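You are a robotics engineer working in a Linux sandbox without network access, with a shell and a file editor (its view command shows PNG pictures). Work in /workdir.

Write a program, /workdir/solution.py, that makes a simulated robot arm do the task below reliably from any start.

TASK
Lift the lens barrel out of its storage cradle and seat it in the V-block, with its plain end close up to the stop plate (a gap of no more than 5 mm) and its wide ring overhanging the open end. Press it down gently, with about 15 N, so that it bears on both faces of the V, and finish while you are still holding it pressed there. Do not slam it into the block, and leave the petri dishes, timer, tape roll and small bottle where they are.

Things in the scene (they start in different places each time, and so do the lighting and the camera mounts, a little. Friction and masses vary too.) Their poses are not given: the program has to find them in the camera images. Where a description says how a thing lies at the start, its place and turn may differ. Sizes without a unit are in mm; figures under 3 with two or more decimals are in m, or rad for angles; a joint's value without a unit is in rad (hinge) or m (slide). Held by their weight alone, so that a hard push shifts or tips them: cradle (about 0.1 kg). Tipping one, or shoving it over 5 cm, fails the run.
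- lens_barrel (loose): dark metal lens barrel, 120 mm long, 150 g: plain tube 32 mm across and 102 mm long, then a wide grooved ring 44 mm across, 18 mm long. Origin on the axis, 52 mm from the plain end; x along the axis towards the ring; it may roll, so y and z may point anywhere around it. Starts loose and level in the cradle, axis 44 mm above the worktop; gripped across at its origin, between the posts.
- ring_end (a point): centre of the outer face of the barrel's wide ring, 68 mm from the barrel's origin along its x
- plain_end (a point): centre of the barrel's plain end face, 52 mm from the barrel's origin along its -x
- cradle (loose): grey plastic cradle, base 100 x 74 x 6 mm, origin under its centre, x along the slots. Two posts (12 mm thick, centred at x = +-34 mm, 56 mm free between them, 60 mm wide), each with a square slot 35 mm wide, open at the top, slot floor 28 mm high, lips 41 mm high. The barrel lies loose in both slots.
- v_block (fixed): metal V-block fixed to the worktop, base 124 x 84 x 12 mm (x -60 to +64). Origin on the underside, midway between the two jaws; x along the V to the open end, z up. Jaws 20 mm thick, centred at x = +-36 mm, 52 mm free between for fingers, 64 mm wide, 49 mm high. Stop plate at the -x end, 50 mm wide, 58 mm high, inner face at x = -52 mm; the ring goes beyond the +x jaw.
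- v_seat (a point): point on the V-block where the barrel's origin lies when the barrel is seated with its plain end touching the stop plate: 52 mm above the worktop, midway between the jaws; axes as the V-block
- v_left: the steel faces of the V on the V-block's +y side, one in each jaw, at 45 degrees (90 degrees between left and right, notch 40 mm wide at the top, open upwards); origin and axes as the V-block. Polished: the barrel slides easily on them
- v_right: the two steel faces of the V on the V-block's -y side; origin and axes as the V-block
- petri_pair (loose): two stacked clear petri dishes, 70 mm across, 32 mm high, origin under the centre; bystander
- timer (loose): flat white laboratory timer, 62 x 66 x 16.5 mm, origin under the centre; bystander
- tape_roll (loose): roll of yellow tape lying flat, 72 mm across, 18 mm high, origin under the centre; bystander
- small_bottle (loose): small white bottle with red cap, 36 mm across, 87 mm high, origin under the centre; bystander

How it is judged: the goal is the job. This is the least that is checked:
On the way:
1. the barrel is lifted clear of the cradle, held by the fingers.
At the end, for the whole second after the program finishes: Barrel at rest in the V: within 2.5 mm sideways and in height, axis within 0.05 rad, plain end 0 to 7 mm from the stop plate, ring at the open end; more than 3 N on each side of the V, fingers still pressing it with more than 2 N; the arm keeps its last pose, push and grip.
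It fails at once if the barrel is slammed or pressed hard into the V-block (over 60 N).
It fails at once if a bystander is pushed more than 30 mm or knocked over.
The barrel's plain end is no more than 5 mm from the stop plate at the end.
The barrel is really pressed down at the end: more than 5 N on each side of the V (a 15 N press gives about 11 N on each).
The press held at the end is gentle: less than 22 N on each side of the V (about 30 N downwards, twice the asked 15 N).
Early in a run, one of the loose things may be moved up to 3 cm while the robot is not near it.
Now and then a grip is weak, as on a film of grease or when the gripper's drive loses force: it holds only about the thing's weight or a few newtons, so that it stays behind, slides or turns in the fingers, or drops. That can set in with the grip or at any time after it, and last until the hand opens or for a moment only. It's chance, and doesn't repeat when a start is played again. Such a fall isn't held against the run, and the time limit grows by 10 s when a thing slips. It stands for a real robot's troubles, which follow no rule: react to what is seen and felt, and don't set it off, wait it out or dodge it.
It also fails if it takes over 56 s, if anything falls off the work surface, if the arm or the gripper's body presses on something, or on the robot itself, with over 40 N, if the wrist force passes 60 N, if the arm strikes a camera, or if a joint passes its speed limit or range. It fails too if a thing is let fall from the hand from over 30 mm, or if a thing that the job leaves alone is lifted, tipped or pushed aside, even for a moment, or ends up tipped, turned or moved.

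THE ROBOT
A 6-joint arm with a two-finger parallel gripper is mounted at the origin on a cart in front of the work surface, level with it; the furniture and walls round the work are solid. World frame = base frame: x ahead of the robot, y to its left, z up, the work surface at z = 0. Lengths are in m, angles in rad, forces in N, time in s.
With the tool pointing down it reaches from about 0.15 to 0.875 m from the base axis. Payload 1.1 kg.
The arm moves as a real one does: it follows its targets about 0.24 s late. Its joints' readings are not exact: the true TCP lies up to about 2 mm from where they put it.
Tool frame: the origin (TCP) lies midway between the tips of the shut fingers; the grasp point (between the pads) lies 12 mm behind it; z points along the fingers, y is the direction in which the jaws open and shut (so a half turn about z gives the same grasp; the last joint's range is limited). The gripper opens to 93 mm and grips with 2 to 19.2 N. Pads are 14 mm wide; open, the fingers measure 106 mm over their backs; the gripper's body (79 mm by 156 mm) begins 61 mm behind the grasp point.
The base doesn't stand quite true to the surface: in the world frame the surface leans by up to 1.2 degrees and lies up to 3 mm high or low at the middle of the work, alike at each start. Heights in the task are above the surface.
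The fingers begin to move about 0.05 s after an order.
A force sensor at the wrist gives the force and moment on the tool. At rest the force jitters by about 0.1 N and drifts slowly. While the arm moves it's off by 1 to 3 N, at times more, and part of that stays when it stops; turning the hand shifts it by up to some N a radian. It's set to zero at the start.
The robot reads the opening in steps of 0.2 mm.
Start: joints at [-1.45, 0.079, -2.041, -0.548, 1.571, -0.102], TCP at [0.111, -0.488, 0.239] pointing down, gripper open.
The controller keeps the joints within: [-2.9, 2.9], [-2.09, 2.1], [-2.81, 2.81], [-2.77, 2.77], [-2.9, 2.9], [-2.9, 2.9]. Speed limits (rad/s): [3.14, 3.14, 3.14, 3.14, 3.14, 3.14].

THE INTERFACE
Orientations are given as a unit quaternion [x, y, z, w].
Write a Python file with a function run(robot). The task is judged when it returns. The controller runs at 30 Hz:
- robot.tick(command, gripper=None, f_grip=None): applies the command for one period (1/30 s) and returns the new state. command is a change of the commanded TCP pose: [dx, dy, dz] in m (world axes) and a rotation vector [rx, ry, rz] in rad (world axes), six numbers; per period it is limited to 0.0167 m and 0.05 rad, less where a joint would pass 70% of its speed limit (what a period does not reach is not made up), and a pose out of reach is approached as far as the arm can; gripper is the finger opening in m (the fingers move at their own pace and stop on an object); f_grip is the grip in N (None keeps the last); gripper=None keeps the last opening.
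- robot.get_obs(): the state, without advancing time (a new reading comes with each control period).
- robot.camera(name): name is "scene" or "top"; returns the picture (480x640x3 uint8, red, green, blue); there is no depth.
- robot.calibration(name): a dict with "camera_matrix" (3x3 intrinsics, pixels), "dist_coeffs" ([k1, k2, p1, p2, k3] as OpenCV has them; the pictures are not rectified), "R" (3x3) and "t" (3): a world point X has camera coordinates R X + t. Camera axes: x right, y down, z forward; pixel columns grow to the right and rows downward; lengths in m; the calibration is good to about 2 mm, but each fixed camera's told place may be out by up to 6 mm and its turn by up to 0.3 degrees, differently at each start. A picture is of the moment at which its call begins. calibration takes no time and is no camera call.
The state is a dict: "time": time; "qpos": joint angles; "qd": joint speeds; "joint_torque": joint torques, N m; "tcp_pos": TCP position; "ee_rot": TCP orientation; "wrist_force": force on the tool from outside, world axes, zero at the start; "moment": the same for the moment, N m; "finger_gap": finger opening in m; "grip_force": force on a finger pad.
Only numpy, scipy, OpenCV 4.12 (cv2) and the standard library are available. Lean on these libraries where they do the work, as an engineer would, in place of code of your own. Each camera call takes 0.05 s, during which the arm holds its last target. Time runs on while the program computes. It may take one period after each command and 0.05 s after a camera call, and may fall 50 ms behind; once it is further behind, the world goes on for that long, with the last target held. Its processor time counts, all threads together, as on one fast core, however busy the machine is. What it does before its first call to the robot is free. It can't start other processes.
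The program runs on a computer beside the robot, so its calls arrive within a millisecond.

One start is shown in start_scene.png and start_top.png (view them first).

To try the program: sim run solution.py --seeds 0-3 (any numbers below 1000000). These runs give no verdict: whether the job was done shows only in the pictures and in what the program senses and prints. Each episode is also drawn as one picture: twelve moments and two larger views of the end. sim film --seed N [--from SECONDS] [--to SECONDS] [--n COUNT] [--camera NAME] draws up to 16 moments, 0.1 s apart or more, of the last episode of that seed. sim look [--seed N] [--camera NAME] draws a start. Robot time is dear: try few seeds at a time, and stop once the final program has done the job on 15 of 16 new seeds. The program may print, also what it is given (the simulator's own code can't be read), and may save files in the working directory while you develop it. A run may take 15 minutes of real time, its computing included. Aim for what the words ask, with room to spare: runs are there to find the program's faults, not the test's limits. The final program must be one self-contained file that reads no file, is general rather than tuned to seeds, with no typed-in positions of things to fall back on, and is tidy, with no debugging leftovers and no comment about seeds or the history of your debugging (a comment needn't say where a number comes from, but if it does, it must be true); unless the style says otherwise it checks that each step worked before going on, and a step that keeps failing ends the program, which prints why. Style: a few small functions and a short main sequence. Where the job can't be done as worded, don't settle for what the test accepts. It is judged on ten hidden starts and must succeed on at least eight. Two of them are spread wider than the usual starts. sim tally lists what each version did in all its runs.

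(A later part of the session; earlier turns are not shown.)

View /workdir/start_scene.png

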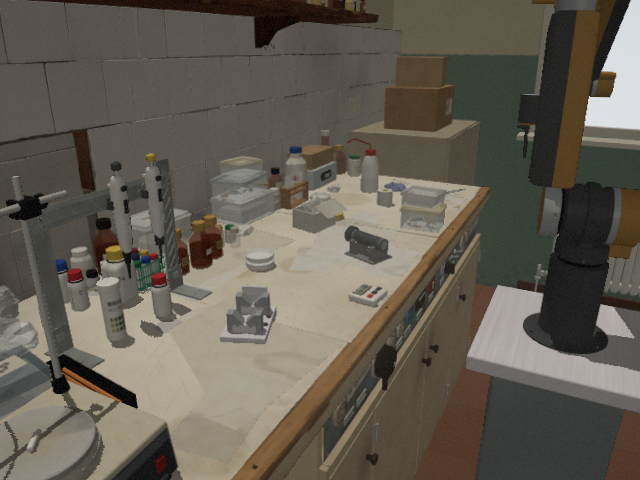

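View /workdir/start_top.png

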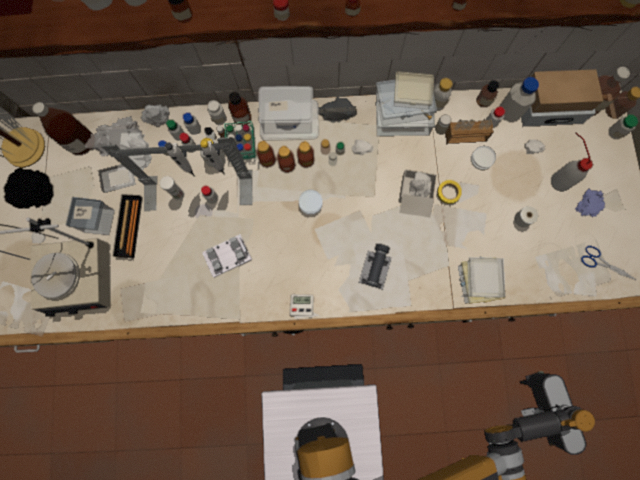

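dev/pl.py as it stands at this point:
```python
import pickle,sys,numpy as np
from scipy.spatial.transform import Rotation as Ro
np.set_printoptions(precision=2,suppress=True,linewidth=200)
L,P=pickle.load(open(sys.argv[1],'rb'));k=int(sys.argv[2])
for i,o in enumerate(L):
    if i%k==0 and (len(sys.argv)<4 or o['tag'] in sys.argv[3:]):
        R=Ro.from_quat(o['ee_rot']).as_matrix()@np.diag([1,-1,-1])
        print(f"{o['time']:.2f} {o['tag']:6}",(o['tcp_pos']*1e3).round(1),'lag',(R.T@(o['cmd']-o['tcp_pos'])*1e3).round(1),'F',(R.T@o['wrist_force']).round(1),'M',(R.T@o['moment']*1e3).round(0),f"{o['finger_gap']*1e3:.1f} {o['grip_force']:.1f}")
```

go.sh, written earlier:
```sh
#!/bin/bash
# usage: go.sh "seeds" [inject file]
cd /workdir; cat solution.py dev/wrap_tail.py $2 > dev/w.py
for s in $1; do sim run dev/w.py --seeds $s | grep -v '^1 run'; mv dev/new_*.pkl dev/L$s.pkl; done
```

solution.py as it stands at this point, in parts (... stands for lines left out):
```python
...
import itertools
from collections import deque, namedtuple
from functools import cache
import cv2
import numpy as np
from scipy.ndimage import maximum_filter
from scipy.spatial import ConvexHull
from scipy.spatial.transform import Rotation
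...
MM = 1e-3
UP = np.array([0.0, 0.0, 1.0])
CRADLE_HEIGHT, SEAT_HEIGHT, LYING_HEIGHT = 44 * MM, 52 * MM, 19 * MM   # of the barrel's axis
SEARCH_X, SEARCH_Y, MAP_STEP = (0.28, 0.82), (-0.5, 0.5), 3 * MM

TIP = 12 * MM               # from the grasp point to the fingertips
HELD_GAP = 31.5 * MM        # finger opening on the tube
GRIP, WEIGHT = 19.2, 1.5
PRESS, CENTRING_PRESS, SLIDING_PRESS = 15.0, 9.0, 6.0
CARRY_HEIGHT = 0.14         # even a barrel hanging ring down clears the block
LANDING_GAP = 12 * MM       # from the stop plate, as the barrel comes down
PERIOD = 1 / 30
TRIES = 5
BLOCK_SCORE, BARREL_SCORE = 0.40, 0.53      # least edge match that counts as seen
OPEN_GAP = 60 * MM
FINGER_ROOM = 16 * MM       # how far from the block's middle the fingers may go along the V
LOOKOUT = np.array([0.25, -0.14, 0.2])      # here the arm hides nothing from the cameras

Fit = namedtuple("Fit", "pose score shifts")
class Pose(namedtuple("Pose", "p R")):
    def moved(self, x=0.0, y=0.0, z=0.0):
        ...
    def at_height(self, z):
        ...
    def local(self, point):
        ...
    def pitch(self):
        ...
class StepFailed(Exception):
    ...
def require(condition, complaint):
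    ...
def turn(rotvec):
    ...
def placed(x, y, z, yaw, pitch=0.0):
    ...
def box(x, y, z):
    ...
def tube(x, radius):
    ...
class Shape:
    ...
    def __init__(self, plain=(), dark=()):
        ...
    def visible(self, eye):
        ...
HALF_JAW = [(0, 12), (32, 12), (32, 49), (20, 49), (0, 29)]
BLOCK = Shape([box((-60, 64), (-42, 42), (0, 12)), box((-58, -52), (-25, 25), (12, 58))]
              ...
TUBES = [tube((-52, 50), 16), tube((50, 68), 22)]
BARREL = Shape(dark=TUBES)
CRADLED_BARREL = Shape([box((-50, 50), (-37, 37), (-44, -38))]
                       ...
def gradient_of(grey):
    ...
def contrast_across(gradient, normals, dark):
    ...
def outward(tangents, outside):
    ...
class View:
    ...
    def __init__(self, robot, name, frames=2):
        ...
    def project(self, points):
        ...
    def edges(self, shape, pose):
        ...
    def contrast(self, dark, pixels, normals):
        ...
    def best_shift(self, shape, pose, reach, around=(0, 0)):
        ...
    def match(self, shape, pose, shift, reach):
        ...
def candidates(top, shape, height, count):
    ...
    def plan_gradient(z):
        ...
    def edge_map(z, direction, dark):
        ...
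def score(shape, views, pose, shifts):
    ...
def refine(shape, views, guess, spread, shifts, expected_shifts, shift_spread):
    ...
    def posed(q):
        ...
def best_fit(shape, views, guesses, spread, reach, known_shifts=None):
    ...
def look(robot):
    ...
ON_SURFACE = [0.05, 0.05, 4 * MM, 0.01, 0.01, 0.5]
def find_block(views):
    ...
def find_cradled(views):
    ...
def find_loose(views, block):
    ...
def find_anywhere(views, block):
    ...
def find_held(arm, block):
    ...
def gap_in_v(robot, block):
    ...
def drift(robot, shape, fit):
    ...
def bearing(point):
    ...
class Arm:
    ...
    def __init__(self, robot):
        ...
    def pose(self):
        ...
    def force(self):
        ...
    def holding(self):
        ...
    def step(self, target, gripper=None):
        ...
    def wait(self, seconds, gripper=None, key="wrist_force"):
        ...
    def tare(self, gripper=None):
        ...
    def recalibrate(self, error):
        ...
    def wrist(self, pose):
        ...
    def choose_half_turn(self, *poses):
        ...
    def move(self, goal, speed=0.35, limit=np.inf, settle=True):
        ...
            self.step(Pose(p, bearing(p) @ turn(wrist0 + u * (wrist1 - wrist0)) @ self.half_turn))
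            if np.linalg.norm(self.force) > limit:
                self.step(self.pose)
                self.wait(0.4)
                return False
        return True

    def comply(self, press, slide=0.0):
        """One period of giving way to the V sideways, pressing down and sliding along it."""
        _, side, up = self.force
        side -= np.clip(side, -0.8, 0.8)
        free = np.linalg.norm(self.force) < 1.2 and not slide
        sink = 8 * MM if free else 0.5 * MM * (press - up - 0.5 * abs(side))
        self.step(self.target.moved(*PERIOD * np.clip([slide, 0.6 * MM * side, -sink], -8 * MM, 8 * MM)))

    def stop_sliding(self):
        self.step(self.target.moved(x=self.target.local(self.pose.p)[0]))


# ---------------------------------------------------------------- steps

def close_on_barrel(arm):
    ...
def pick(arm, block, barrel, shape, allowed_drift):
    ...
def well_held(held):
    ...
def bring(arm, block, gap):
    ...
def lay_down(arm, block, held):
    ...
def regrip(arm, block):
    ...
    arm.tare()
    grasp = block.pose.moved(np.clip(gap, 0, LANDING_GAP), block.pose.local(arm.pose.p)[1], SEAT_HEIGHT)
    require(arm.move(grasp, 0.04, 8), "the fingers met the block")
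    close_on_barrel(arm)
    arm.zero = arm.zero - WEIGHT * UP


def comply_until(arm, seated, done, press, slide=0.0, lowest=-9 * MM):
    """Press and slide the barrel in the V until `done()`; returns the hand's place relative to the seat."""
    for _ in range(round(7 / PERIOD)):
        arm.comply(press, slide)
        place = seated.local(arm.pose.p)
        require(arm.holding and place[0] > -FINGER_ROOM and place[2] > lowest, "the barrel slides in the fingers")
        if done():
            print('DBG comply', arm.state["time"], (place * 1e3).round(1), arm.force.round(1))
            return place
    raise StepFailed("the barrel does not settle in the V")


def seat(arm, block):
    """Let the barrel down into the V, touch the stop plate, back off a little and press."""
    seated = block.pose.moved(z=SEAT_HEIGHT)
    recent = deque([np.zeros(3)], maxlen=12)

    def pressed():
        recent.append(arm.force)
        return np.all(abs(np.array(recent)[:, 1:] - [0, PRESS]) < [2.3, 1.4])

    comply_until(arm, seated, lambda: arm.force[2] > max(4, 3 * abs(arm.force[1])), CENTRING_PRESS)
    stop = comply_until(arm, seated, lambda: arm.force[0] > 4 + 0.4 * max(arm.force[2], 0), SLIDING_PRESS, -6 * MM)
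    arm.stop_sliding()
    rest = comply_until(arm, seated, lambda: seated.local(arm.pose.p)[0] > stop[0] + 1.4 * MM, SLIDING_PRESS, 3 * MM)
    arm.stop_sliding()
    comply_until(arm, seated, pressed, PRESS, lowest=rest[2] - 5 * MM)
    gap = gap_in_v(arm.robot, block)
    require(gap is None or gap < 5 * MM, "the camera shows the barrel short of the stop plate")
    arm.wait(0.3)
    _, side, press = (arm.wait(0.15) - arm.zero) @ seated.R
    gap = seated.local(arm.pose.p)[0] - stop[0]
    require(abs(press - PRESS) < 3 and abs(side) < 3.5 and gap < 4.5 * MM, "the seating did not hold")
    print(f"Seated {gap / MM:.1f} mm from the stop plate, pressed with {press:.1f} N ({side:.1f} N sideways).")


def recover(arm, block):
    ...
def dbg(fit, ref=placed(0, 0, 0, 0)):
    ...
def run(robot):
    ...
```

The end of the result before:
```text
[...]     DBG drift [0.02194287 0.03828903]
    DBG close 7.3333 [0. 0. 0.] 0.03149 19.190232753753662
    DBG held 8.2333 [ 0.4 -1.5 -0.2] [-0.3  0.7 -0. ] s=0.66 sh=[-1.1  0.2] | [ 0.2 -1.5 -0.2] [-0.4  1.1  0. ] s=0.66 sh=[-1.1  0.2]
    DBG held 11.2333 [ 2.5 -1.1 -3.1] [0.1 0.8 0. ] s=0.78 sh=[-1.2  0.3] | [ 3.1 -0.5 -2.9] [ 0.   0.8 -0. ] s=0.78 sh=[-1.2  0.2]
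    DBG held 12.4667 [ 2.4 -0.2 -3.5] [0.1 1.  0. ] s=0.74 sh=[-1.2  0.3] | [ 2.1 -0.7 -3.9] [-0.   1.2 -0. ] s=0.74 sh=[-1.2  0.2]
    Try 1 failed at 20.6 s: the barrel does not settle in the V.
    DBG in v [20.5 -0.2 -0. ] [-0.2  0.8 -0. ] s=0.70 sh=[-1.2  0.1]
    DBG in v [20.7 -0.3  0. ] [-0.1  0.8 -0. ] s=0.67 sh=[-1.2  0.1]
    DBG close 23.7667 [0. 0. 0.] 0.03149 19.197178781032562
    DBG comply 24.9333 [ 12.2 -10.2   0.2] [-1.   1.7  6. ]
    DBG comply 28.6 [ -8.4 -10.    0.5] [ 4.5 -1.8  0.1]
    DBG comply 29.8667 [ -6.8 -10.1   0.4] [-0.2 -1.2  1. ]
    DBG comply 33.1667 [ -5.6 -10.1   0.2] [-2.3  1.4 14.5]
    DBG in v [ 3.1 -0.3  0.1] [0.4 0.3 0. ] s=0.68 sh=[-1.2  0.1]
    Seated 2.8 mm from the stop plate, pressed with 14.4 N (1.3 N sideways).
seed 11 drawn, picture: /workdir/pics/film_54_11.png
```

```bash
cd /workdir; python3 dev/pl.py dev/L11.pkl 6 seat | head -40;python3 dev/pl.py dev/L5.pkl 8 seat
```

```text
13.73 seat   [528.2 152.6  52.4] lag [ 0.2  0.  -2.9] F [ 0.3 -0.3 -1.7] M [12. 22. -6.] 31.5 19.2
13.93 seat   [528.3 152.6  50.4] lag [ 0.2  0.1 -2.4] F [ 0.6  0.3 -1.5] M [  4.  15. -10.] 31.5 19.2
14.13 seat   [528.3 152.6  48.6] lag [ 0.2  0.1 -2.3] F [ 0.5 -0.3 -1.7] M [ 7. 12. -4.] 31.5 19.2
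14.33 seat   [528.8 152.7  47.6] lag [-0.1  0.5 -2.5] F [ 0.2 -1.7  1. ] M [-263.   34.   -1.] 31.5 19.2
14.53 seat   [529.4 152.7  47.1] lag [-0.3  0.9 -2.4] F [-0.1 -3.6  3.6] M [-537.   60.   -8.] 31.5 19.2
14.73 seat   [529.8 152.7  46.7] lag [-0.5  1.  -2.1] F [-0.3 -4.9  5.3] M [-786.   95.   -3.] 31.5 19.2
14.93 seat   [530.1 152.7  46.4] lag [-0.6  0.8 -1.8] F [-0.1 -5.   5.7] M [-817.  117.   -6.] 31.5 19.2
15.13 seat   [530.3 152.7  46.3] lag [-0.7  0.5 -1.6] F [ 0.4 -4.8  5.4] M [-766.    6.   -9.] 31.5 19.2
15.33 seat   [530.5 152.6  46. ] lag [-0.6  0.3 -1.4] F [ 0.9 -5.   5.3] M [-794.  -64.   -6.] 31.5 19.2
15.53 seat   [530.7 152.4  45.8] lag [-0.5  0.  -1.1] F [ 1.3 -5.   5.2] M [-834. -137.   -7.] 31.5 19.2
15.73 seat   [530.8 152.1  45.5] lag [-0.3 -0.2 -0.8] F [ 1.2 -5.   5.4] M [-825. -146.   -4.] 31.5 19.2
15.93 seat   [531.  151.8  45.2] lag [-0.1 -0.4 -0.6] F [ 1.6 -5.   4.5] M [-814. -154.   -0.] 31.5 19.2
16.13 seat   [531.2 151.5  45. ] lag [ 0.2 -0.6 -0.4] F [ 1.1 -4.7  4.5] M [-758. -119.   -3.] 31.5 19.2
16.33 seat   [531.4 151.3  44.7] lag [ 0.3 -0.8 -0.2] F [ 1.  -4.5  4.2] M [-682.  -71.  -12.] 31.5 19.2
16.53 seat   [531.6 151.   44.4] lag [ 0.4 -0.8 -0.2] F [ 0.5 -3.7  3.3] M [-598.  -33.   -3.] 31.5 19.2
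16.73 seat   [531.9 150.9  44.2] lag [ 0.4 -0.9 -0.2] F [ 0.5 -3.2  2.7] M [-510.    5.   -5.] 31.5 19.2
16.93 seat   [532.1 150.8  43.9] lag [ 0.4 -0.8 -0.3] F [ 0.3 -2.8  2.2] M [-443.   19.    0.] 31.5 19.2
17.13 seat   [532.4 150.7  43.6] lag [ 0.4 -0.7 -0.4] F [ 0.2 -2.7  1.5] M [-390.   26.    0.] 31.5 19.2
17.33 seat   [532.8 150.7  43.3] lag [ 0.3 -0.5 -0.6] F [ 0.  -2.4  1.1] M [-361.   31.   -3.] 31.5 19.2
17.53 seat   [533.1 150.6  42.9] lag [ 0.2 -0.3 -0.9] F [ 0.3 -2.2  1.1] M [-346.   37.   -4.] 31.5 19.2
17.73 seat   [533.5 150.6  42.6] lag [ 0.2 -0.2 -1. ] F [-0.1 -2.4  1.2] M [-358.   30.   -2.] 31.5 19.2
17.93 seat   [533.8 150.5  42.2] lag [ 0.1  0.  -1.2] F [ 0.2 -2.8  1.6] M [-402.   34.   -6.] 31.5 19.2
18.13 seat   [534.2 150.5  41.9] lag [ 0.   0.1 -1.3] F [ 0.2 -3.1  1.9] M [-462.   24.   -5.] 31.5 19.2
18.33 seat   [534.5 150.4  41.5] lag [-0.   0.2 -1.3] F [ 0.5 -3.4  2.6] M [-530.   16.   -3.] 31.5 19.2
18.53 seat   [534.8 150.2  41.2] lag [ 0.   0.3 -1.3] F [ 0.4 -3.8  3.1] M [-598.   11.   -3.] 31.5 19.2
18.73 seat   [535.  150.1  40.8] lag [ 0.   0.2 -1.1] F [ 0.6 -4.   3.9] M [-663.   -1.   -3.] 31.5 19.2
18.93 seat   [535.3 150.   40.6] lag [ 0.   0.1 -1. ] F [ 0.4 -4.4  4.2] M [-707.  -18.   -5.] 31.5 19.2
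19.13 seat   [535.5 149.9  40.3] lag [ 0.1 -0.1 -0.9] F [ 0.7 -4.6  4.6] M [-720.  -22.   -3.] 31.5 19.2
19.33 seat   [535.8 149.7  40. ] lag [ 0.1 -0.2 -0.7] F [ 0.6 -4.3  4.1] M [-709.  -21.  -10.] 31.5 19.2
19.53 seat   [536.  149.6  39.8] lag [ 0.2 -0.4 -0.6] F [ 0.8 -4.4  4.5] M [-696.  -43.    0.] 31.5 19.2
19.73 seat   [536.2 149.4  39.5] lag [ 0.3 -0.5 -0.5] F [ 0.5 -4.2  3.9] M [-669.  -32.   -9.] 31.5 19.2
19.93 seat   [536.4 149.3  39.2] lag [ 0.3 -0.6 -0.4] F [ 0.7 -3.8  3.5] M [-622.  -18.   -9.] 31.5 19.2
20.13 seat   [536.7 149.1  39. ] lag [ 0.3 -0.6 -0.4] F [ 0.4 -4.   3.1] M [-572.   -6.   -6.] 31.5 19.2
20.33 seat   [537.  149.   38.7] lag [ 0.3 -0.6 -0.4] F [ 0.2 -3.3  2.5] M [-524.    9.    0.] 31.5 19.2
20.53 seat   [537.2 148.9  38.4] lag [ 0.3 -0.6 -0.5] F [ 0.3 -3.1  2.6] M [-477.   15.   -2.] 31.5 19.2
23.93 seat   [537.7 148.8  40.2] lag [ 0.2  0.1 -0.8] F [0.4 2.  1.5] M [349.  -9.  -8.] 31.5 19.2
24.13 seat   [537.7 148.9  40.2] lag [ 0.2  0.2 -1.4] F [0.4 1.9 1. ] M [328. -27. -16.] 31.5 19.2
24.33 seat   [537.7 148.9  40.2] lag [ 0.2  0.4 -2.1] F [-0.9  3.5  2.9] M [630. 164.   3.] 31.5 19.2
24.53 seat   [537.9 149.2  40.1] lag [-0.2  0.9 -2. ] F [-1.7  5.7  7.3] M [989. 338. -43.] 31.5 19.2
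24.73 seat   [537.9 149.3  40.1] lag [-0.2  1.4 -1.9] F [-1.2  3.9  5.8] M [676. 243. -46.] 31.5 19.2
18.27 seat   [632.4 209.1  49. ] lag [ 0.2  0.  -2.7] F [-0.6 -0.  -1.7] M [-9. 45. 35.] 31.5 19.2
18.54 seat   [632.5 209.1  46.5] lag [ 0.2  0.  -2.3] F [-0.8 -0.5 -1.9] M [-15.  29.  32.] 31.5 19.2
18.81 seat   [632.4 209.   44.3] lag [ 0.2  0.1 -2.3] F [-0.7 -0.5 -1.7] M [-10.  46.  35.] 31.5 19.2
19.07 seat   [632.4 209.3  42.5] lag [-0.   0.1 -2.1] F [-1.1  1.6  0.3] M [300.  44.  78.] 31.5 19.2
19.34 seat   [632.3 209.3  41.1] lag [-0.1  0.2 -1.5] F [-2.   4.2  3.1] M [747. 142.  76.] 31.5 19.2
19.61 seat   [632.3 209.6  41. ] lag [-0.3  0.7 -1.5] F [-1.7  4.3  4.1] M [741. 127.  79.] 31.5 19.2
19.88 seat   [631.6 209.7  40.4] lag [-0.3  0.6 -1.1] F [-0.3  3.9  3.8] M [648. -53.  77.] 31.5 19.2
20.14 seat   [630.9 209.6  39.6] lag [-0.1  0.4 -0.6] F [-0.5  3.5  3.4] M [ 621. -102.   77.] 31.5 19.2
20.41 seat   [630.4 209.5  39.2] lag [ 0.2  0.4 -0.6] F [-0.2  3.5  2.9] M [ 606. -111.   82.] 31.5 19.2
20.68 seat   [630.  209.3  38.8] lag [ 0.4  0.4 -0.7] F [-0.7  2.2  1.8] M [437. -63.  78.] 31.5 19.2
20.94 seat   [629.7 209.4  38.5] lag [ 0.3  0.4 -0.9] F [-1.2  3.3  3.5] M [612.  59.  81.] 31.5 19.2
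21.21 seat   [629.4 209.6  38.2] lag [ 0.2  0.5 -0.8] F [-1.3  3.2  3.5] M [609.  32.  78.] 31.5 19.2
21.48 seat   [628.9 209.7  37.7] lag [ 0.2  0.4 -0.7] F [-0.9  2.6  3.1] M [530. -25.  80.] 31.5 19.2
21.74 seat   [628.6 209.7  37.5] lag [ 0.2  0.5 -0.9] F [-0.8  2.4  2.9] M [457. -24.  64.] 31.5 19.2
22.01 seat   [628.6 209.8  37.4] lag [ 0.2  0.7 -1.3] F [-1.2  2.3  4.6] M [453.  50.  37.] 31.5 19.2
22.27 seat   [628.5 209.8  37.3] lag [ 0.2  0.9 -1.3] F [-1.5  2.4  5.7] M [439. 110.  12.] 31.5 19.2
22.54 seat   [628.6 209.8  37.3] lag [-1.2  1.2 -1.1] F [-1.   1.2  5.9] M [261.  26. -18.] 31.5 19.2
22.81 seat   [628.4 209.7  37.1] lag [-2.7  1.  -0.8] F [ 0.3 -0.6  6.3] M [ -37. -164.  -59.] 31.5 19.2
23.07 seat   [628.2 208.7  37.2] lag [-3.3  1.  -0.6] F [ 0.7 -1.5  4.9] M [-225. -295.  -69.] 31.5 19.2
23.34 seat   [627.7 206.2  37.1] lag [-2.4  0.8 -0.5] F [ 0.9 -3.1  4.2] M [-524. -260.  -68.] 31.5 19.2
23.61 seat   [627.2 203.4  37.2] lag [-1.1  0.4 -0.5] F [-0.  -4.7  2.5] M [-813. -219.  -26.] 31.5 19.2
23.88 seat   [627.  202.1  37.2] lag [-1.4 -0.3 -0.5] F [ 1.8 -5.6  2. ] M [-945. -465.  -10.] 31.5 19.2
24.14 seat   [626.9 202.1  37.2] lag [-0.  -0.9 -0.5] F [ 4.6 -5.3  1.4] M [-889. -949.   -9.] 31.5 19.2
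24.41 seat   [626.9 202.   37.3] lag [ 0.8 -1.6 -0.7] F [ 4.2 -4.3  0.6] M [-708. -891.    8.] 31.5 19.2
24.68 seat   [627.  202.1  37.1] lag [ 1.5 -1.6 -0.6] F [-1.7  4.6  8.3] M [853. 114.  38.] 31.5 19.2
24.94 seat   [627.  202.   37.1] lag [ 2.4 -0.9  0.3] F [-3.1  4.   8.4] M [764. 346.  62.] 31.5 19.2
25.21 seat   [627.  202.2  37.1] lag [ 3.  -0.6  0.8] F [-2.7  0.4  5.4] M [134. 265.  90.] 31.5 19.2
25.48 seat   [627.1 203.6  37.3] lag [ 2.4 -0.8  0.5] F [-1.  -2.1 -0.2] M [-299.   47.   -6.] 31.5 19.2
25.74 seat   [627.4 204.5  37.4] lag [-0.9 -0.8 -1.2] F [-1.  -0.4 -0.5] M [-74.  36.  24.] 31.5 19.2
26.01 seat   [627.6 204.8  37.2] lag [-1.3 -0.3 -2.2] F [-3.   6.5  7.3] M [1200.  351.   20.] 31.5 19.2
26.27 seat   [627.6 204.9  37.1] lag [-1.3  0.8 -2.3] F [-2.6  6.9  9.2] M [1219.  336.    8.] 31.5 19.2
26.54 seat   [627.6 204.9  37.1] lag [-1.3  1.7 -2.5] F [-1.8  4.9  9.6] M [898. 175.  -3.] 31.5 19.2
26.81 seat   [627.6 204.9  37.1] lag [-1.3  2.3 -2.7] F [-1.   3.6 10. ] M [663.  60.   3.] 31.5 19.2
27.07 seat   [627.6 204.9  37.1] lag [-1.4  2.8 -2.9] F [-0.5  2.3 10.3] M [495.  -9.  10.] 31.5 19.2
27.34 seat   [627.6 204.9  37.1] lag [-1.3  3.  -3.2] F [-0.3  2.  10.6] M [409. -47.  26.] 31.5 19.2
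27.61 seat   [627.6 204.9  37.1] lag [-1.4  3.2 -3.5] F [-0.1  1.4 10.4] M [355. -66.  27.] 31.5 19.2
27.88 seat   [627.6 204.9  37.1] lag [-1.4  3.4 -3.8] F [-0.3  1.3 10.6] M [326. -79.  29.] 31.5 19.2
28.14 seat   [627.6 204.9  37.1] lag [-1.4  3.6 -4. ] F [-0.   1.6 10.8] M [299. -99.  33.] 31.5 19.2
28.41 seat   [627.6 204.9  37.1] lag [-1.4  3.7 -4.3] F [-0.3  1.2 10.9] M [287. -95.  34.] 31.5 19.2
28.68 seat   [627.6 204.9  37.1] lag [-1.4  3.8 -4.6] F [-0.3  1.2 10.9] M [290. -95.  36.] 31.5 19.2
28.94 seat   [627.6 204.9  37.1] lag [-1.4  4.  -4.8] F [ 0.   1.  10.9] M [275. -98.  42.] 31.5 19.2
29.21 seat   [627.7 204.9  37.1] lag [-1.4  4.1 -5.1] F [-0.4  0.6 11.1] M [234. -14.  44.] 31.5 19.2
29.48 seat   [627.7 204.9  37.1] lag [-1.4  4.1 -5.4] F [-1.   0.9 11. ] M [246.  -6.  42.] 31.5 19.2
29.74 seat   [627.7 204.9  37.1] lag [-1.4  4.3 -5.6] F [-0.8  1.2 11.2] M [254.   4.  47.] 31.5 19.2
30.01 seat   [627.7 204.9  37.1] lag [-1.4  4.4 -5.9] F [-0.8  1.  11.2] M [248.  -1.  42.] 31.5 19.2
30.27 seat   [627.7 204.9  37.1] lag [-1.4  4.5 -6.1] F [-0.6  1.  11.4] M [244.  -4.  47.] 31.5 19.2
30.54 seat   [627.7 204.9  37.1] lag [-1.4  4.6 -6.4] F [-0.5  0.7 11.3] M [245. -15.  49.] 31.5 19.2
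30.81 seat   [627.7 204.9  37.1] lag [-1.4  4.7 -6.4] F [-1.4  1.4 12.7] M [346. 139.  47.] 31.5 19.2
31.18 seat   [627.7 204.9  37. ] lag [-1.4  4.8 -6.4] F [-1.3  1.  12.4] M [273. 115.  55.] 31.5 19.2
31.44 seat   [627.7 204.9  37.1] lag [-1.4  4.8 -6.4] F [-1.4  0.7 12.7] M [254. 112.  45.] 31.5 19.2
Exception ignored on flushing sys.stdout:
BrokenPipeError: [Errno 32] Broken pipe
```

```bash
cd /workdir; python3 - <<'E'
s=open('solution.py').read()
a=s.index('    def comply(self');b=s.index('    def stop_sliding')
s=s[:a]+'''    def comply(self, press, slide, downhill):
        """One period of giving way to the V sideways, pressing down and sliding along it.
        While the barrel rides on one face only, it also goes down that face at speed `downhill`."""
        _, side, up = self.force
        if np.linalg.norm(self.force) < 1.2 and not slide:
            velocity = np.array([0, 0, -CREEP])
        else:
            excess = side - np.clip(side, -0.8, 0.8)
            velocity = np.array([slide, 0.6 * MM * excess, 0.5 * MM * (up + 0.5 * abs(excess) - press)])
            if abs(side) > max(1.2, 0.55 * up):
                velocity += downhill * np.array([0, np.sign(side), -1])
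        self.step(self.target.moved(*PERIOD * np.clip(velocity, -CREEP, CREEP)))

'''+s[b:]
s=s.replace("PERIOD = 1 / 30","CREEP = 8 * MM              # top speed per second near contact\nPERIOD = 1 / 30")
s=s.replace("slide=0.0, lowest=-9 * MM):","slide=0.0, downhill=0.0, lowest=-9 * MM):").replace("arm.comply(press, slide)","arm.comply(press, slide, downhill)").replace("round(7 / PERIOD)","round(9 / PERIOD)")
s=s.replace("3 * abs(arm.force[1])), CENTRING_PRESS)","3 * abs(arm.force[1])), SLIDING_PRESS + 1, downhill=3.5 * MM)").replace("PRESS, CENTRING_PRESS, SLIDING_PRESS = 15.0, 9.0, 6.0","PRESS, SLIDING_PRESS = 15.0, 6.0")
open('solution.py','w').write(s)
E
dev/go.sh "11 5"; cat solution.py
```

```text
seed 11: ran (27.27 s, 1.31 s of it while the program computed)
  peaks (forces smoothed over 0.04 s; joint_speed as a share of its limit): {'wrist_N': 15.96, 'joint_speed': 0.29}
  printed:
    DBG [ 5.248e+02  1.414e+02 -2.000e-01] [68.2 -0.2  0. ] s=0.46 sh=[ 1.   1.3 -1.2  0.2] [ 575.  -191.3   41.9] [-33.1  -0.1   0. ] s=0.64 sh=[ 0.6  0.7 -0.7  0.6]
    DBG drift [0.00210041 0.02728198]
    DBG close 7.9417 [0. 0. 0.] 0.03149 19.190234541893005
    DBG held 8.8417 [-0.8 -1.1 -0.7] [0.1 3.4 0. ] s=0.65 sh=[-1.1  0.2] | [ 5.9 -3.5 -2.3] [-0.4  6.  -0.1] s=0.70 sh=[-1.   0.2]
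    DBG held 11.8417 [ 3.2 -0.  -4. ] [0.5 4.2 0. ] s=0.77 sh=[-1.2  0.3] | [ 2.2 -1.5 -4.4] [0.  5.9 0. ] s=0.78 sh=[-1.2  0.2]
    DBG held 13.075 [ 3.3  0.4 -4. ] [0.6 4.3 0. ] s=0.72 sh=[-1.2  0.3] | [ 2.6 -0.8 -4.4] [-0.   6.1 -0. ] s=0.73 sh=[-1.2  0.2]
    DBG comply 16.8083 [11.8 -8.7 -0.9] [-0.5 -1.4  4.7]
    DBG comply 20.5417 [-8.4 -9.1 -1.3] [ 5.5 -3.3  2.2]
    DBG comply 22.075 [-6.8 -8.9 -1.1] [-0.9 -2.7  3. ]
    DBG comply 25.4417 [-6.  -9.1 -1.5] [-2.   1.9 14.5]
    DBG in v [ 2.8 -0.3  0.1] [0.5 0.3 0. ] s=0.66 sh=[-1.2  0.1]
    Seated 2.5 mm from the stop plate, pressed with 14.2 N (1.4 N sideways).
seed 11 drawn, picture: /workdir/pics/film_55_11.png
seed 5: ran (24.7 s, 0.97 s of it while the program computed)
  peaks (forces smoothed over 0.04 s; joint_speed as a share of its limit): {'wrist_N': 11.9, 'joint_speed': 0.22}
  printed:
    DBG [632.3 193.   -3.1] [79.7  0.1  0.2] s=0.60 sh=[-0.6  2.5 -1.4  0.9] [ 463.5 -301.8   42.4] [-39.8  -0.    0.1] s=0.66 sh=[-0.4  1.9 -1.  -0.3]
    DBG drift [0.16778577 0.16561044]
    DBG close 7.5667 [-1.9 -2.3 -0. ] 0.03149 19.189273416996002
    DBG held 8.4333 [ 1.4 -2.8  2. ] [-0.3  0.4 -0. ] s=0.71 sh=[-1.3  0.7] | [ 5.7 -4.6  0.8] [-0.3  0.9 -0. ] s=0.71 sh=[-1.2  0.8]
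    DBG held 12.1667 [-5.1 -1.2  2.3] [0.3 0.9 0. ] s=0.60 sh=[-1.4  0.7] | [-5.4 -1.4  2.4] [0.2 1.5 0. ] s=0.59 sh=[-1.4  0.8]
    DBG held 13.4333 [-10.   -2.2   1.8] [0.4 0.2 0. ] s=0.64 sh=[-1.4  0.8] | [-10.7  -2.5   1.6] [0.3 0.6 0. ] s=0.66 sh=[-1.5  0.8]
    DBG comply 16.7 [11.7  4.2  0.2] [0.4 1.6 4.8]
    DBG comply 17.5333 [10.4  4.4  0.2] [ 5.9 -5.2  4.2]
    DBG comply 18.8 [12.   4.3  0.1] [-0.9 -0.8  4.3]
    DBG comply 22.8667 [13.1  4.3 -0. ] [-0.6  1.2 14. ]
    DBG in v [ 1.  -0.3 -0. ] [1.1 0.3 0. ] s=0.67 sh=[-1.5  0.8]
    Seated 2.7 mm from the stop plate, pressed with 13.9 N (1.2 N sideways).
seed 5 drawn, picture: /workdir/pics/film_56_5.png
"""Move the lens barrel from its cradle into the V-block and hold it pressed there.

Barrel and block are found by fitting their edges to both cameras. The last millimetres are felt:
the V centres the barrel, the stop plate is touched, and the press is set with the force sensor.
The grip is checked at each stage, and a barrel that has slipped is gripped anew.
"""
import itertools
from collections import deque, namedtuple
from functools import cache

import cv2
import numpy as np
from scipy.ndimage import maximum_filter
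from scipy.spatial import ConvexHull
from scipy.spatial.transform import Rotation

cv2.setNumThreads(1)
MM = 1e-3
UP = np.array([0.0, 0.0, 1.0])
CRADLE_HEIGHT, SEAT_HEIGHT, LYING_HEIGHT = 44 * MM, 52 * MM, 19 * MM   # of the barrel's axis
SEARCH_X, SEARCH_Y, MAP_STEP = (0.28, 0.82), (-0.5, 0.5), 3 * MM

TIP = 12 * MM               # from the grasp point to the fingertips
HELD_GAP = 31.5 * MM        # finger opening on the tube
GRIP, WEIGHT = 19.2, 1.5
PRESS, SLIDING_PRESS = 15.0, 6.0
CARRY_HEIGHT = 0.14         # even a barrel hanging ring down clears the block
LANDING_GAP = 12 * MM       # from the stop plate, as the barrel comes down
CREEP = 8 * MM              # top speed per second near contact
PERIOD = 1 / 30
TRIES = 5
BLOCK_SCORE, BARREL_SCORE = 0.40, 0.53      # least edge match that counts as seen
OPEN_GAP = 60 * MM
FINGER_ROOM = 16 * MM       # how far from the block's middle the fingers may go along the V
LOOKOUT = np.array([0.25, -0.14, 0.2])      # here the arm hides nothing from the cameras

Fit = namedtuple("Fit", "pose score shifts")


class Pose(namedtuple("Pose", "p R")):
    def moved(self, x=0.0, y=0.0, z=0.0):
        return Pose(self.p + self.R @ [x, y, z], self.R)

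    def at_height(self, z):
        return Pose(np.r_[self.p[:2], z], self.R)

    def local(self, point):
        return (point - self.p) @ self.R

    @property
    def pitch(self):
        """Positive when x points downwards."""
        return np.arctan2(-self.R[2, 0], self.R[2, 2])


class StepFailed(Exception):
    pass


def require(condition, complaint):
    if not condition:
        raise StepFailed(complaint)


def turn(rotvec):
    return Rotation.from_rotvec(rotvec).as_matrix()


def placed(x, y, z, yaw, pitch=0.0):
    return Pose(np.array([x, y, z]), Rotation.from_euler("ZY", [yaw, pitch]).as_matrix())


# ---------------------------------------------------------------- shapes

def box(x, y, z):
    return list(itertools.product(x, y, z))


def tube(x, radius):
    angles = np.linspace(0, 2 * np.pi, 24, endpoint=False)
    return [(end, radius * np.cos(a), radius * np.sin(a)) for end in x for a in angles]


class Shape:
    """A union of convex parts (corners in mm) with points spread along their edges.
    Dark parts are matched by their outline only, plain ones by their creases too."""

    def __init__(self, plain=(), dark=()):
        self.parts, rows = [], []
        for corners, is_dark in [(part, False) for part in plain] + [(part, True) for part in dark]:
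            hull = ConvexHull(np.array(corners) * MM)
            self.parts.append((np.unique(hull.equations.round(7), axis=0), is_dark))
            for face, slot in np.ndindex(hull.neighbors.shape):
                other = hull.neighbors[face, slot]
                n1, n2 = hull.equations[[face, other], :3]
                if other > face and n1 @ n2 < 0.999:
                    a, b = hull.points[np.delete(hull.simplices[face], slot)]
                    length = np.linalg.norm(b - a)
                    count = max(1, round(length / ((3 if is_dark else 5) * MM)))
                    rows += [(a + (b - a) * (i + 0.5) / count, (b - a) / length, n1, n2, is_dark)
                             for i in range(count)]
        self.points, self.along, self.n1, self.n2, self.dark = map(np.array, zip(*rows))

    def visible(self, eye):
        """Indices of the edge points that show from `eye`, given in the shape's frame."""
        rays = eye - self.points
        rays /= np.linalg.norm(rays, axis=1, keepdims=True)
        front1, front2, end_on = (np.sum(rays * n, 1) for n in (self.n1, self.n2, self.along))
        facing = np.where(self.dark, front1 * front2 < 0, np.maximum(front1, front2) > 0)
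        index = np.flatnonzero(facing & (abs(end_on) < 0.93))
        rays = rays[index]
        starts = self.points[index] + 0.2 * MM * (self.n1 + self.n2)[index] + MM * rays
        clear = np.ones(len(index), bool)
        for planes, is_dark in self.parts:
            rate = planes[:, :3] @ rays.T + 1e-12
            cross = -(planes[:, :3] @ starts.T + planes[:, 3:]) / rate
            enter = np.where(rate < 0, cross, -np.inf).max(0)
            leave = np.where(rate > 0, cross, np.inf).min(0)
            clear &= (enter > leave) | (leave < 0) & ~(self.dark[index] & is_dark)
        return index[clear]


HALF_JAW = [(0, 12), (32, 12), (32, 49), (20, 49), (0, 29)]
BLOCK = Shape([box((-60, 64), (-42, 42), (0, 12)), box((-58, -52), (-25, 25), (12, 58))]
              + [[(x + dx, side * y, z) for dx in (-10, 10) for y, z in HALF_JAW]
                 for x in (-36, 36) for side in (-1, 1)])
TUBES = [tube((-52, 50), 16), tube((50, 68), 22)]
BARREL = Shape(dark=TUBES)
CRADLED_BARREL = Shape([box((-50, 50), (-37, 37), (-44, -38))]
                       + [box((x - 6, x + 6), y, z) for x in (-34, 34)
                          for y, z in (((-30, 30), (-38, -16)), ((-30, -17.5), (-16, -3)), ((17.5, 30), (-16, -3)))],
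                       dark=TUBES)


# ---------------------------------------------------------------- vision

def gradient_of(grey):
    """Brightness steps along the columns and the rows, as ratios so that the lighting matters little."""
    fine, broad = (cv2.GaussianBlur(grey, (0, 0), sigma) for sigma in (0.6, 3))
    return cv2.merge([cv2.Scharr(fine, -1, dx, 1 - dx, scale=1 / 32) / (broad + 10) for dx in (1, 0)])


def contrast_across(gradient, normals, dark):
    """The step across edges with these outward normals; a dark part must be darker inside."""
    across = gradient[..., 0] * normals[..., 0] + gradient[..., 1] * normals[..., 1]
    along = gradient[..., 0] * normals[..., 1] - gradient[..., 1] * normals[..., 0]
    return np.maximum(np.where(dark, across, abs(across)) - 0.5 * abs(along), 0)


def outward(tangents, outside):
    """Unit normals to 2-D tangents, on the side of `outside`."""
    normals = tangents @ [[0, 1], [-1, 0]]
    normals *= np.where(np.sum(normals * outside, 1) < 0, -1, 1)[:, None]
    return normals / (np.linalg.norm(normals, axis=1, keepdims=True) + 1e-9)


class View:
    """A camera's picture with its calibration."""

    def __init__(self, robot, name, frames=2):
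        calibration = robot.calibration(name)
        self.K, self.dist, self.R, self.t = (
            np.asarray(calibration[key], float) for key in ("camera_matrix", "dist_coeffs", "R", "t"))
        self.eye = -self.R.T @ self.t
        picture = np.mean([robot.camera(name) for _ in range(frames)], axis=0, dtype=np.float32)
        self.grey = cv2.cvtColor(picture, cv2.COLOR_RGB2GRAY)
        self.gradient = gradient_of(self.grey)

    def project(self, points):
        cam = points @ self.R.T + self.t
        xy = cam[..., :2] / cam[..., 2:]
        r2 = np.sum(xy ** 2, -1, keepdims=True)
        k1, k2, p1, p2, k3 = self.dist
        xy = xy * (1 + r2 * (k1 + r2 * (k2 + r2 * k3)) + 2 * (xy @ [p2, p1])[..., None]) + r2 * [p2, p1]
        return xy @ self.K[:2, :2].T + self.K[:2, 2]

    def edges(self, shape, pose):
        """The shape's visible edge points: their indices, pixels and outward normals in the picture."""
        index = shape.visible((self.eye - pose.p) @ pose.R)
        local = shape.points[index]
        pixels, ahead, outside = (self.project((local + MM * step) @ pose.R.T + pose.p)
                                  for step in (0, shape.along[index], (shape.n1 + shape.n2)[index]))
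        return index, pixels, outward(ahead - pixels, outside - pixels)

    def contrast(self, dark, pixels, normals):
        gradient = cv2.remap(self.gradient, pixels.astype(np.float32), None, cv2.INTER_LINEAR)
        return contrast_across(gradient, normals, dark)

    def best_shift(self, shape, pose, reach, around=(0, 0)):
        """Score (0 to 1) and pixel shift of the best match of the shape within `reach` pixels."""
        index, pixels, normals = self.edges(shape, pose)
        shifts = np.mgrid[-reach:reach + 1, -reach:reach + 1].reshape(2, -1).T + around
        contrast = self.contrast(shape.dark[index], pixels + shifts[:, None], normals)
        scores = np.mean(contrast / (contrast + 0.04), axis=1)
        return scores.max(), shifts[scores.argmax()]

    def match(self, shape, pose, shift, reach):
        """Edge points with the place of the strongest step on each one's normal, and its weight."""
        index, pixels, normals = self.edges(shape, pose)
        steps = np.arange(-reach, reach + 0.01, 0.25)
        contrast = self.contrast(shape.dark[index], pixels + shift + steps[:, None, None] * normals, normals)
        peak = contrast.max(0)
        share = np.maximum(contrast - 0.7 * peak, 0) + 1e-9
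        found = pixels + shift + (steps @ share / share.sum(0))[:, None] * normals
        return shape.points[index], found, normals, peak / (peak + 0.05)


def candidates(top, shape, height, count):
    """Level poses, at the given height, at which the shape's edges best match the top picture."""
    xs, ys = np.arange(*SEARCH_X, MAP_STEP), np.arange(*SEARCH_Y, MAP_STEP)
    margin, turns = round(80 * MM / MAP_STEP), 48

    @cache
    def plan_gradient(z):
        grid = np.stack(np.meshgrid(xs, ys, [z], indexing="ij"), -1)[:, :, 0]
        return gradient_of(cv2.remap(top.grey, top.project(grid).astype(np.float32), None, cv2.INTER_LINEAR))

    @cache
    def edge_map(z, direction, dark):
        angle = 2 * np.pi * direction / turns
        contrast = contrast_across(plan_gradient(z), np.float32([np.sin(angle), np.cos(angle)]), dark)
        strength = contrast / (contrast + 0.04)
        return np.pad(cv2.GaussianBlur(strength, (3, 3), 0) - cv2.blur(strength, (15, 15)), margin)

    index = shape.visible(10 * UP)
    layers = height + 12 * MM * np.round(shape.points[index, 2] / (12 * MM))
    normals = outward(shape.along[index, :2], (shape.n1 + shape.n2)[index, :2])
    directions = np.round(np.arctan2(normals[:, 1], normals[:, 0]) / (np.pi / 2)).astype(int) * turns // 4
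    scores = np.zeros((turns, len(xs), len(ys)), np.float32)
    for k in range(turns):
        cells = margin + np.round(shape.points[index] @ turn(2 * np.pi * k / turns * UP).T / MAP_STEP).astype(int)
        for (i, j, _), z, direction, dark in zip(cells, layers, directions + k, shape.dark[index]):
            scores[k] += edge_map(z, direction % (turns if dark else turns // 2), dark)[i:i + len(xs), j:j + len(ys)]
    best = scores.max(0)
    peaks = np.argwhere(best == maximum_filter(best, 7))
    peaks = peaks[np.argsort(-best[tuple(peaks.T)])[:count]]
    return [(xs[i], ys[j], 2 * np.pi * scores[:, i, j].argmax() / turns) for i, j in peaks]


def score(shape, views, pose, shifts):
    return np.mean([view.best_shift(shape, pose, 0, shift)[0] for view, shift in zip(views, shifts)])


def refine(shape, views, guess, spread, shifts, expected_shifts, shift_spread):
    """Fit a pose to the edges in the views. `spread` is how far the guess may be out (three moves
    and three turns, in its own axes); each view may also shift, as its calibration is not exact."""
    def posed(q):
        return Pose(guess.p + guess.R @ q[:3], guess.R @ turn(q[3:6]))

    scale = np.r_[spread, np.full(2 * len(views), shift_spread)]
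    q, prior = (np.r_[np.zeros(6), np.ravel(s)] for s in (shifts, expected_shifts))
    for reach in (3, 2.5, 2, 1.5, 1.5, 1.5):
        pose, rows, misses = posed(q), [np.diag(1 / scale)], [(prior - q) / scale]
        nudged = [posed(q[:6] + 1e-5 * axis) for axis in np.eye(6)]
        for k, view in enumerate(views):
            own = slice(6 + 2 * k, 8 + 2 * k)
            local, found, normals, weight = view.match(shape, pose, q[own], reach)
            pixels = np.array([view.project(local @ R.T + p) for p, R in [pose] + nudged])
            miss = np.sum((found - pixels[0] - q[own]) * normals, 1)
            jacobian = np.zeros((len(local), len(q)))
            jacobian[:, :6] = np.sum((pixels[1:] - pixels[0]) * normals, 2).T / 1e-5
            jacobian[:, own] = normals
< truncated lines 295-335 >
...sting on something."""
    guesses = []
    for x, y, yaw in candidates(views[0], BARREL, LYING_HEIGHT, 5):
        for height, pitch, flip in itertools.product((LYING_HEIGHT, 35 * MM, SEAT_HEIGHT), (-0.3, 0, 0.3), (0, 1)):
            point = np.array([x, y, LYING_HEIGHT])
            point += (views[0].eye - point) * (height - LYING_HEIGHT) / views[0].eye[2]
            guess = placed(*point + block.pose.p[2] * UP, yaw + flip * np.pi, pitch)
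            guesses.append(guess.moved(x=-16 * MM * flip))
    return best_fit(BARREL, views, guesses, [0.05, 0.05, 0.02, 1e-4, 0.3, 0.5], (3, 4), block.shifts)


def find_anywhere(views, block):
    """The barrel's fit, and the shape that was fitted: with the cradle if it lies in it."""
    cradled, loose = find_cradled(views), find_loose(views, block)
    print('DBG anywhere', score(BARREL, views, cradled.pose, cradled.shifts), dbg(cradled), dbg(loose))
    if cradled.score > BARREL_SCORE and score(BARREL, views, cradled.pose, cradled.shifts) > loose.score - 0.1:
        return cradled, CRADLED_BARREL
    return loose, BARREL


def find_held(arm, block):
    """The barrel's pose relative to the hand, in which it may have slid or swung."""
    require(arm.holding, "the barrel is not between the fingers")
    hand, views, shifts = arm.pose, [View(arm.robot, "scene")], block.shifts[1:]
    level = best_fit(BARREL, views, [hand], [6 * MM, 3 * MM, 3 * MM, 1e-4, 0.02, 0.01], (4,), shifts)
    guesses = [Pose(hand.p, hand.R @ turn([0, pitch, 0])).moved(x=slide)
               for pitch in np.radians(np.arange(-20, 101, 10)) for slide in (0, 20 * MM)]
    slipped = best_fit(BARREL, views, guesses, [10 * MM, 3 * MM, 4 * MM, 1e-4, 0.3, 0.01], (6,), shifts)
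    fit = slipped if slipped.score > max(level.score + 0.1, BARREL_SCORE) else level
    print('DBG held', arm.state["time"], dbg(level, hand), '|', dbg(slipped, hand))
    return Pose(hand.local(fit.pose.p), hand.R.T @ fit.pose.R)


def gap_in_v(robot, block):
    """The gap between barrel and stop plate as the scene camera sees it; None if it is not in the V."""
    seated = block.pose.moved(z=SEAT_HEIGHT)
    guesses = [seated.moved(x=gap * MM) for gap in range(0, 37, 4)]
    fit = best_fit(BARREL, [View(robot, "scene")], guesses,
                   [20 * MM, MM, MM, 1e-4, 0.1, 0.05], (1,), block.shifts[1:])
    print('DBG in v', dbg(fit, seated))
    if fit.score < BARREL_SCORE or fit.pose.R[:, 0] @ seated.R[:, 0] < np.cos(0.12):
        return None
    return seated.local(fit.pose.p)[0]


def drift(robot, shape, fit):
    """How many pixels a fitted thing has moved in the scene camera since."""
    view = View(robot, "scene")
    _, shift = view.best_shift(shape, fit.pose, 12, fit.shifts[1])
    now = refine(shape, [view], fit.pose, np.full(6, 1e-6), [shift], [shift], 5.0)
    print('DBG drift', now.shifts[0] - fit.shifts[1])
    return np.linalg.norm(now.shifts[0] - fit.shifts[1])


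# ---------------------------------------------------------------- arm

def bearing(point):
    return turn(np.arctan2(point[1], point[0]) * UP)


class Arm:
    """Works with the hand's pose: origin at the grasp point, x along a held barrel, z up."""

    def __init__(self, robot):
        self.robot, self.state = robot, robot.get_obs()
        self.half_turn = np.eye(3)      # which way round the gripper holds the barrel
        self.offset = np.zeros(3)       # the arm's coordinates less the cameras'
        self.zero = np.zeros(3)
        self.target = self.pose

    @property
    def pose(self):
        R = Rotation.from_quat(self.state["ee_rot"]).as_matrix() @ np.diag([1, -1, -1]) @ self.half_turn
        return Pose(self.state["tcp_pos"] - self.offset, R).moved(z=TIP)

    @property
    def force(self):
        return (self.state["wrist_force"] - self.zero) @ self.target.R

    @property
    def holding(self):
        return abs(self.state["finger_gap"] - HELD_GAP) < 3 * MM

    def step(self, target, gripper=None):
        shift = target.moved(z=-TIP).p - self.target.moved(z=-TIP).p
        spin = Rotation.from_matrix(target.R @ self.target.R.T).as_rotvec()
        self.state, self.target = self.robot.tick(np.r_[shift, spin], gripper, GRIP), target

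    def wait(self, seconds, gripper=None, key="wrist_force"):
        """Hold the target; returns the mean of a reading meanwhile."""
        readings = []
        for _ in range(round(seconds / PERIOD)):
            self.step(self.target, gripper)
            readings.append(self.state[key])
        return np.mean(readings, axis=0)

    def tare(self, gripper=None):
        self.zero = self.wait(0.3, gripper)

    def recalibrate(self, error):
        """Take it that in the cameras' coordinates the hand is at its reading less `error`."""
        self.offset = self.offset + error
        self.target = Pose(self.target.p - error, self.target.R)

    def wrist(self, pose):
        """The gripper's turn relative to the arm, as a rotation vector."""
        return Rotation.from_matrix(bearing(pose.p).T @ pose.R @ self.half_turn).as_rotvec()

    def choose_half_turn(self, *poses):
        """Hold the barrel the way round that keeps the last joint furthest from its limits."""
        turns = np.array([abs(self.wrist(pose)[2]) for pose in poses])
        if turns.max() > (np.pi - turns).max() + 0.5:
            self.half_turn = self.half_turn @ turn(np.pi * UP)
            self.target = self.pose

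    def move(self, goal, speed=0.35, limit=np.inf, settle=True):
        """Go straight to a pose. Stops and returns False if the force passes `limit`."""
        start, wrist0, wrist1 = self.target, self.wrist(self.target), self.wrist(goal)
        spin = np.linalg.norm(wrist1 - wrist0) + Rotation.from_matrix(bearing(goal.p) @ bearing(start.p).T).magnitude()
        seconds = max(0.3, 1.5 * np.linalg.norm(goal.p - start.p) / speed, 1.1 * spin)
        count = int(seconds / PERIOD)
        for i in range(1, count + (13 if settle else 1)):
            u = min(i / count, 1.0)
            u = u * u * (3 - 2 * u)
            p = start.p + u * (goal.p - start.p)
            self.step(Pose(p, bearing(p) @ turn(wrist0 + u * (wrist1 - wrist0)) @ self.half_turn))
            if np.linalg.norm(self.force) > limit:
                self.step(self.pose)
                self.wait(0.4)
                return False
        return True

    def comply(self, press, slide, downhill):
        """One period of giving way to the V sideways, pressing down and sliding along it.
        While the barrel rides on one face only, it also goes down that face at speed `downhill`."""
        _, side, up = self.force
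        if np.linalg.norm(self.force) < 1.2 and not slide:
            velocity = np.array([0, 0, -CREEP])
        else:
            excess = side - np.clip(side, -0.8, 0.8)
            velocity = np.array([slide, 0.6 * MM * excess, 0.5 * MM * (up + 0.5 * abs(excess) - press)])
            if abs(side) > max(1.2, 0.55 * up):
                velocity += downhill * np.array([0, np.sign(side), -1])
        self.step(self.target.moved(*PERIOD * np.clip(velocity, -CREEP, CREEP)))

    def stop_sliding(self):
        self.step(self.target.moved(x=self.target.local(self.pose.p)[0]))


# ---------------------------------------------------------------- steps

def close_on_barrel(arm):
    """Close until one finger touches, centre the hand on the barrel, then grip.
    Returns how far the hand had to move."""
    rest = arm.wait(0.15, key="moment")
    correction = np.zeros(3)
    for gap in np.arange(arm.state["finger_gap"], HELD_GAP, -MM):
        arm.step(arm.target, gap)
        push = (arm.state["moment"] - rest) @ arm.target.R[:, 0]
        if arm.state["grip_force"] > 0.1 and abs(push) > 0.03:
            correction = np.sign(push) * (arm.state["finger_gap"] - HELD_GAP) / 2 * arm.target.R[:, 1]
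            break
    if np.linalg.norm(correction) > MM:
        arm.move(Pose(arm.target.p + correction, arm.target.R))
    arm.wait(0.4, gripper=0.0)
    print('DBG close', arm.state["time"], (correction*1e3).round(1), arm.state["finger_gap"], arm.state["grip_force"])
    require(arm.holding, "the fingers did not close on the tube")
    return correction


def pick(arm, block, barrel, shape, allowed_drift):
    require(barrel.score > BARREL_SCORE, "the barrel is not to be seen")
    arm.choose_half_turn(barrel.pose, block.pose)
    arm.move(barrel.pose.at_height(CARRY_HEIGHT))
    require(drift(arm.robot, shape, barrel) < allowed_drift, "the barrel has moved")
    arm.tare(OPEN_GAP)
    require(arm.move(barrel.pose.moved(z=35 * MM), 0.2, 8, settle=False) and arm.move(barrel.pose, 0.06, 8),
            "the fingers met an obstacle")
    correction = close_on_barrel(arm)
    if shape is CRADLED_BARREL:
        arm.recalibrate(correction)
    grasp = arm.target
    arm.move(grasp.moved(z=20 * MM), 0.06)
    if not arm.holding or not well_held(find_held(arm, block)):
        arm.move(grasp.moved(z=MM), 0.05, 10)
        arm.wait(0.4, OPEN_GAP)
        raise StepFailed("the barrel did not come up level with the hand")


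def well_held(held):
    return abs(held.pitch) < 0.2 and abs(held.p[0]) < 15 * MM and abs(held.p[2]) < 9 * MM


def bring(arm, block, gap):
    """Carry the barrel to just above the V, or lay it into the V and grip anew if it has slipped."""
    landing = block.pose.moved(x=gap, z=SEAT_HEIGHT)
    arm.move(arm.target.at_height(CARRY_HEIGHT), 0.2, settle=False)
    arm.move(landing.at_height(CARRY_HEIGHT), 0.3)
    held = find_held(arm, block)
    if well_held(held):
        arm.recalibrate(-held.p[1] * landing.R[:, 1])
        arm.move(landing.moved(z=28 * MM), 0.12)
        held = find_held(arm, block)
    if well_held(held):
        arm.tare()
        require(arm.move(landing.moved(z=11 * MM), 0.035, 4, settle=False), "the barrel met an obstacle above the V")
    else:
        print("The barrel has slipped in the fingers; laying it into the V.")
        lay_down(arm, block, held)
        regrip(arm, block)


def lay_down(arm, block, held):
    """Lower the hanging ring beyond the outer jaw and draw the barrel over that jaw, which levels it."""
    slid = max(0.0, held.p @ held.R[:, 0])
    cos, sin = np.cos(held.pitch), np.sin(held.pitch)
    end = max(LANDING_GAP - slid, -FINGER_ROOM / 2)
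    start = block.pose.moved(x=max(end, 54 * MM - (50 * MM + slid) * cos + 22 * MM * sin),
                             z=max(70 * MM, 18 * MM + (68 * MM + slid) * sin + 22 * MM * abs(cos)))
    arm.move(arm.target.at_height(CARRY_HEIGHT), 0.15, settle=False)
    arm.move(start.at_height(CARRY_HEIGHT), 0.15)
    arm.tare()
    for goal, speed in ((start, 0.08), (block.pose.moved(x=end + 3 * MM, z=70 * MM), 0.06),
                        (block.pose.moved(x=end, z=SEAT_HEIGHT + MM), 0.03)):
        require(arm.holding, "the barrel fell out of the fingers")
        if not arm.move(goal, speed, 12, settle=False):
            break
    arm.wait(0.3)


def regrip(arm, block):
    """Let the barrel settle in the V and grip it again, as near its origin as the jaws allow."""
    arm.wait(0.5, OPEN_GAP)
    gap = gap_in_v(arm.robot, block)
    require(gap is not None, "the barrel does not lie in the V")
    arm.tare()
    grasp = block.pose.moved(np.clip(gap, 0, LANDING_GAP), block.pose.local(arm.pose.p)[1], SEAT_HEIGHT)
    require(arm.move(grasp, 0.04, 8), "the fingers met the block")
    close_on_barrel(arm)
    arm.zero = arm.zero - WEIGHT * UP


def comply_until(arm, seated, done, press, slide=0.0, downhill=0.0, lowest=-9 * MM):
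    """Press and slide the barrel in the V until `done()`; returns the hand's place relative to the seat."""
    for _ in range(round(9 / PERIOD)):
        arm.comply(press, slide, downhill)
        place = seated.local(arm.pose.p)
        require(arm.holding and place[0] > -FINGER_ROOM and place[2] > lowest, "the barrel slides in the fingers")
        if done():
            print('DBG comply', arm.state["time"], (place * 1e3).round(1), arm.force.round(1))
            return place
    raise StepFailed("the barrel does not settle in the V")


def seat(arm, block):
    """Let the barrel down into the V, touch the stop plate, back off a little and press."""
    seated = block.pose.moved(z=SEAT_HEIGHT)
    recent = deque([np.zeros(3)], maxlen=12)

    def pressed():
        recent.append(arm.force)
        return np.all(abs(np.array(recent)[:, 1:] - [0, PRESS]) < [2.3, 1.4])

    comply_until(arm, seated, lambda: arm.force[2] > max(4, 3 * abs(arm.force[1])), SLIDING_PRESS + 1, downhill=3.5 * MM)
    stop = comply_until(arm, seated, lambda: arm.force[0] > 4 + 0.4 * max(arm.force[2], 0), SLIDING_PRESS, -6 * MM)
    arm.stop_sliding()
    rest = comply_until(arm, seated, lambda: seated.local(arm.pose.p)[0] > stop[0] + 1.4 * MM, SLIDING_PRESS, 3 * MM)
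    arm.stop_sliding()
    comply_until(arm, seated, pressed, PRESS, lowest=rest[2] - 5 * MM)
    gap = gap_in_v(arm.robot, block)
    require(gap is None or gap < 5 * MM, "the camera shows the barrel short of the stop plate")
    arm.wait(0.3)
    _, side, press = (arm.wait(0.15) - arm.zero) @ seated.R
    gap = seated.local(arm.pose.p)[0] - stop[0]
    require(abs(press - PRESS) < 3 and abs(side) < 3.5 and gap < 4.5 * MM, "the seating did not hold")
    print(f"Seated {gap / MM:.1f} mm from the stop plate, pressed with {press:.1f} N ({side:.1f} N sideways).")


def recover(arm, block):
    """Get the barrel back into the hand at the V, from wherever a failed step has left it."""
    at_seat = np.linalg.norm(block.pose.moved(z=SEAT_HEIGHT).local(arm.pose.p)) < 25 * MM
    if at_seat and gap_in_v(arm.robot, block) is not None:
        regrip(arm, block)
    elif arm.holding:
        bring(arm, block, FINGER_ROOM)
    else:
        arm.wait(0.3, OPEN_GAP)
        arm.move(arm.target.at_height(CARRY_HEIGHT), 0.2, settle=False)
        arm.move(Pose(LOOKOUT, bearing(LOOKOUT) @ arm.half_turn))
        pick(arm, block, *find_anywhere(look(arm.robot), block), allowed_drift=2.0)
        bring(arm, block, LANDING_GAP)


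def dbg(fit, ref=placed(0, 0, 0, 0)):
    return f"{(ref.local(fit.pose.p) * 1e3).round(1)} {Rotation.from_matrix(ref.R.T @ fit.pose.R).as_euler('ZYX', degrees=True).round(1)} s={fit.score:.2f} sh={fit.shifts.round(1).ravel()}"


def run(robot):
    views = look(robot)
    block, barrel = find_block(views), find_cradled(views)
    print('DBG', dbg(block), dbg(barrel))
    if block.score < BLOCK_SCORE:
        print("Giving up: the V-block is not to be seen.")
        return
    arm = Arm(robot)
    for attempt in range(1, TRIES + 1):
        try:
            if attempt == 1:
                pick(arm, block, barrel, CRADLED_BARREL, allowed_drift=0.7)
                bring(arm, block, LANDING_GAP)
            else:
                recover(arm, block)
            seat(arm, block)
            return
        except StepFailed as why:
            print(f"Try {attempt} failed at {arm.state['time']:.1f} s: {why}.")
    print(f"Giving up after {TRIES} tries.")
```

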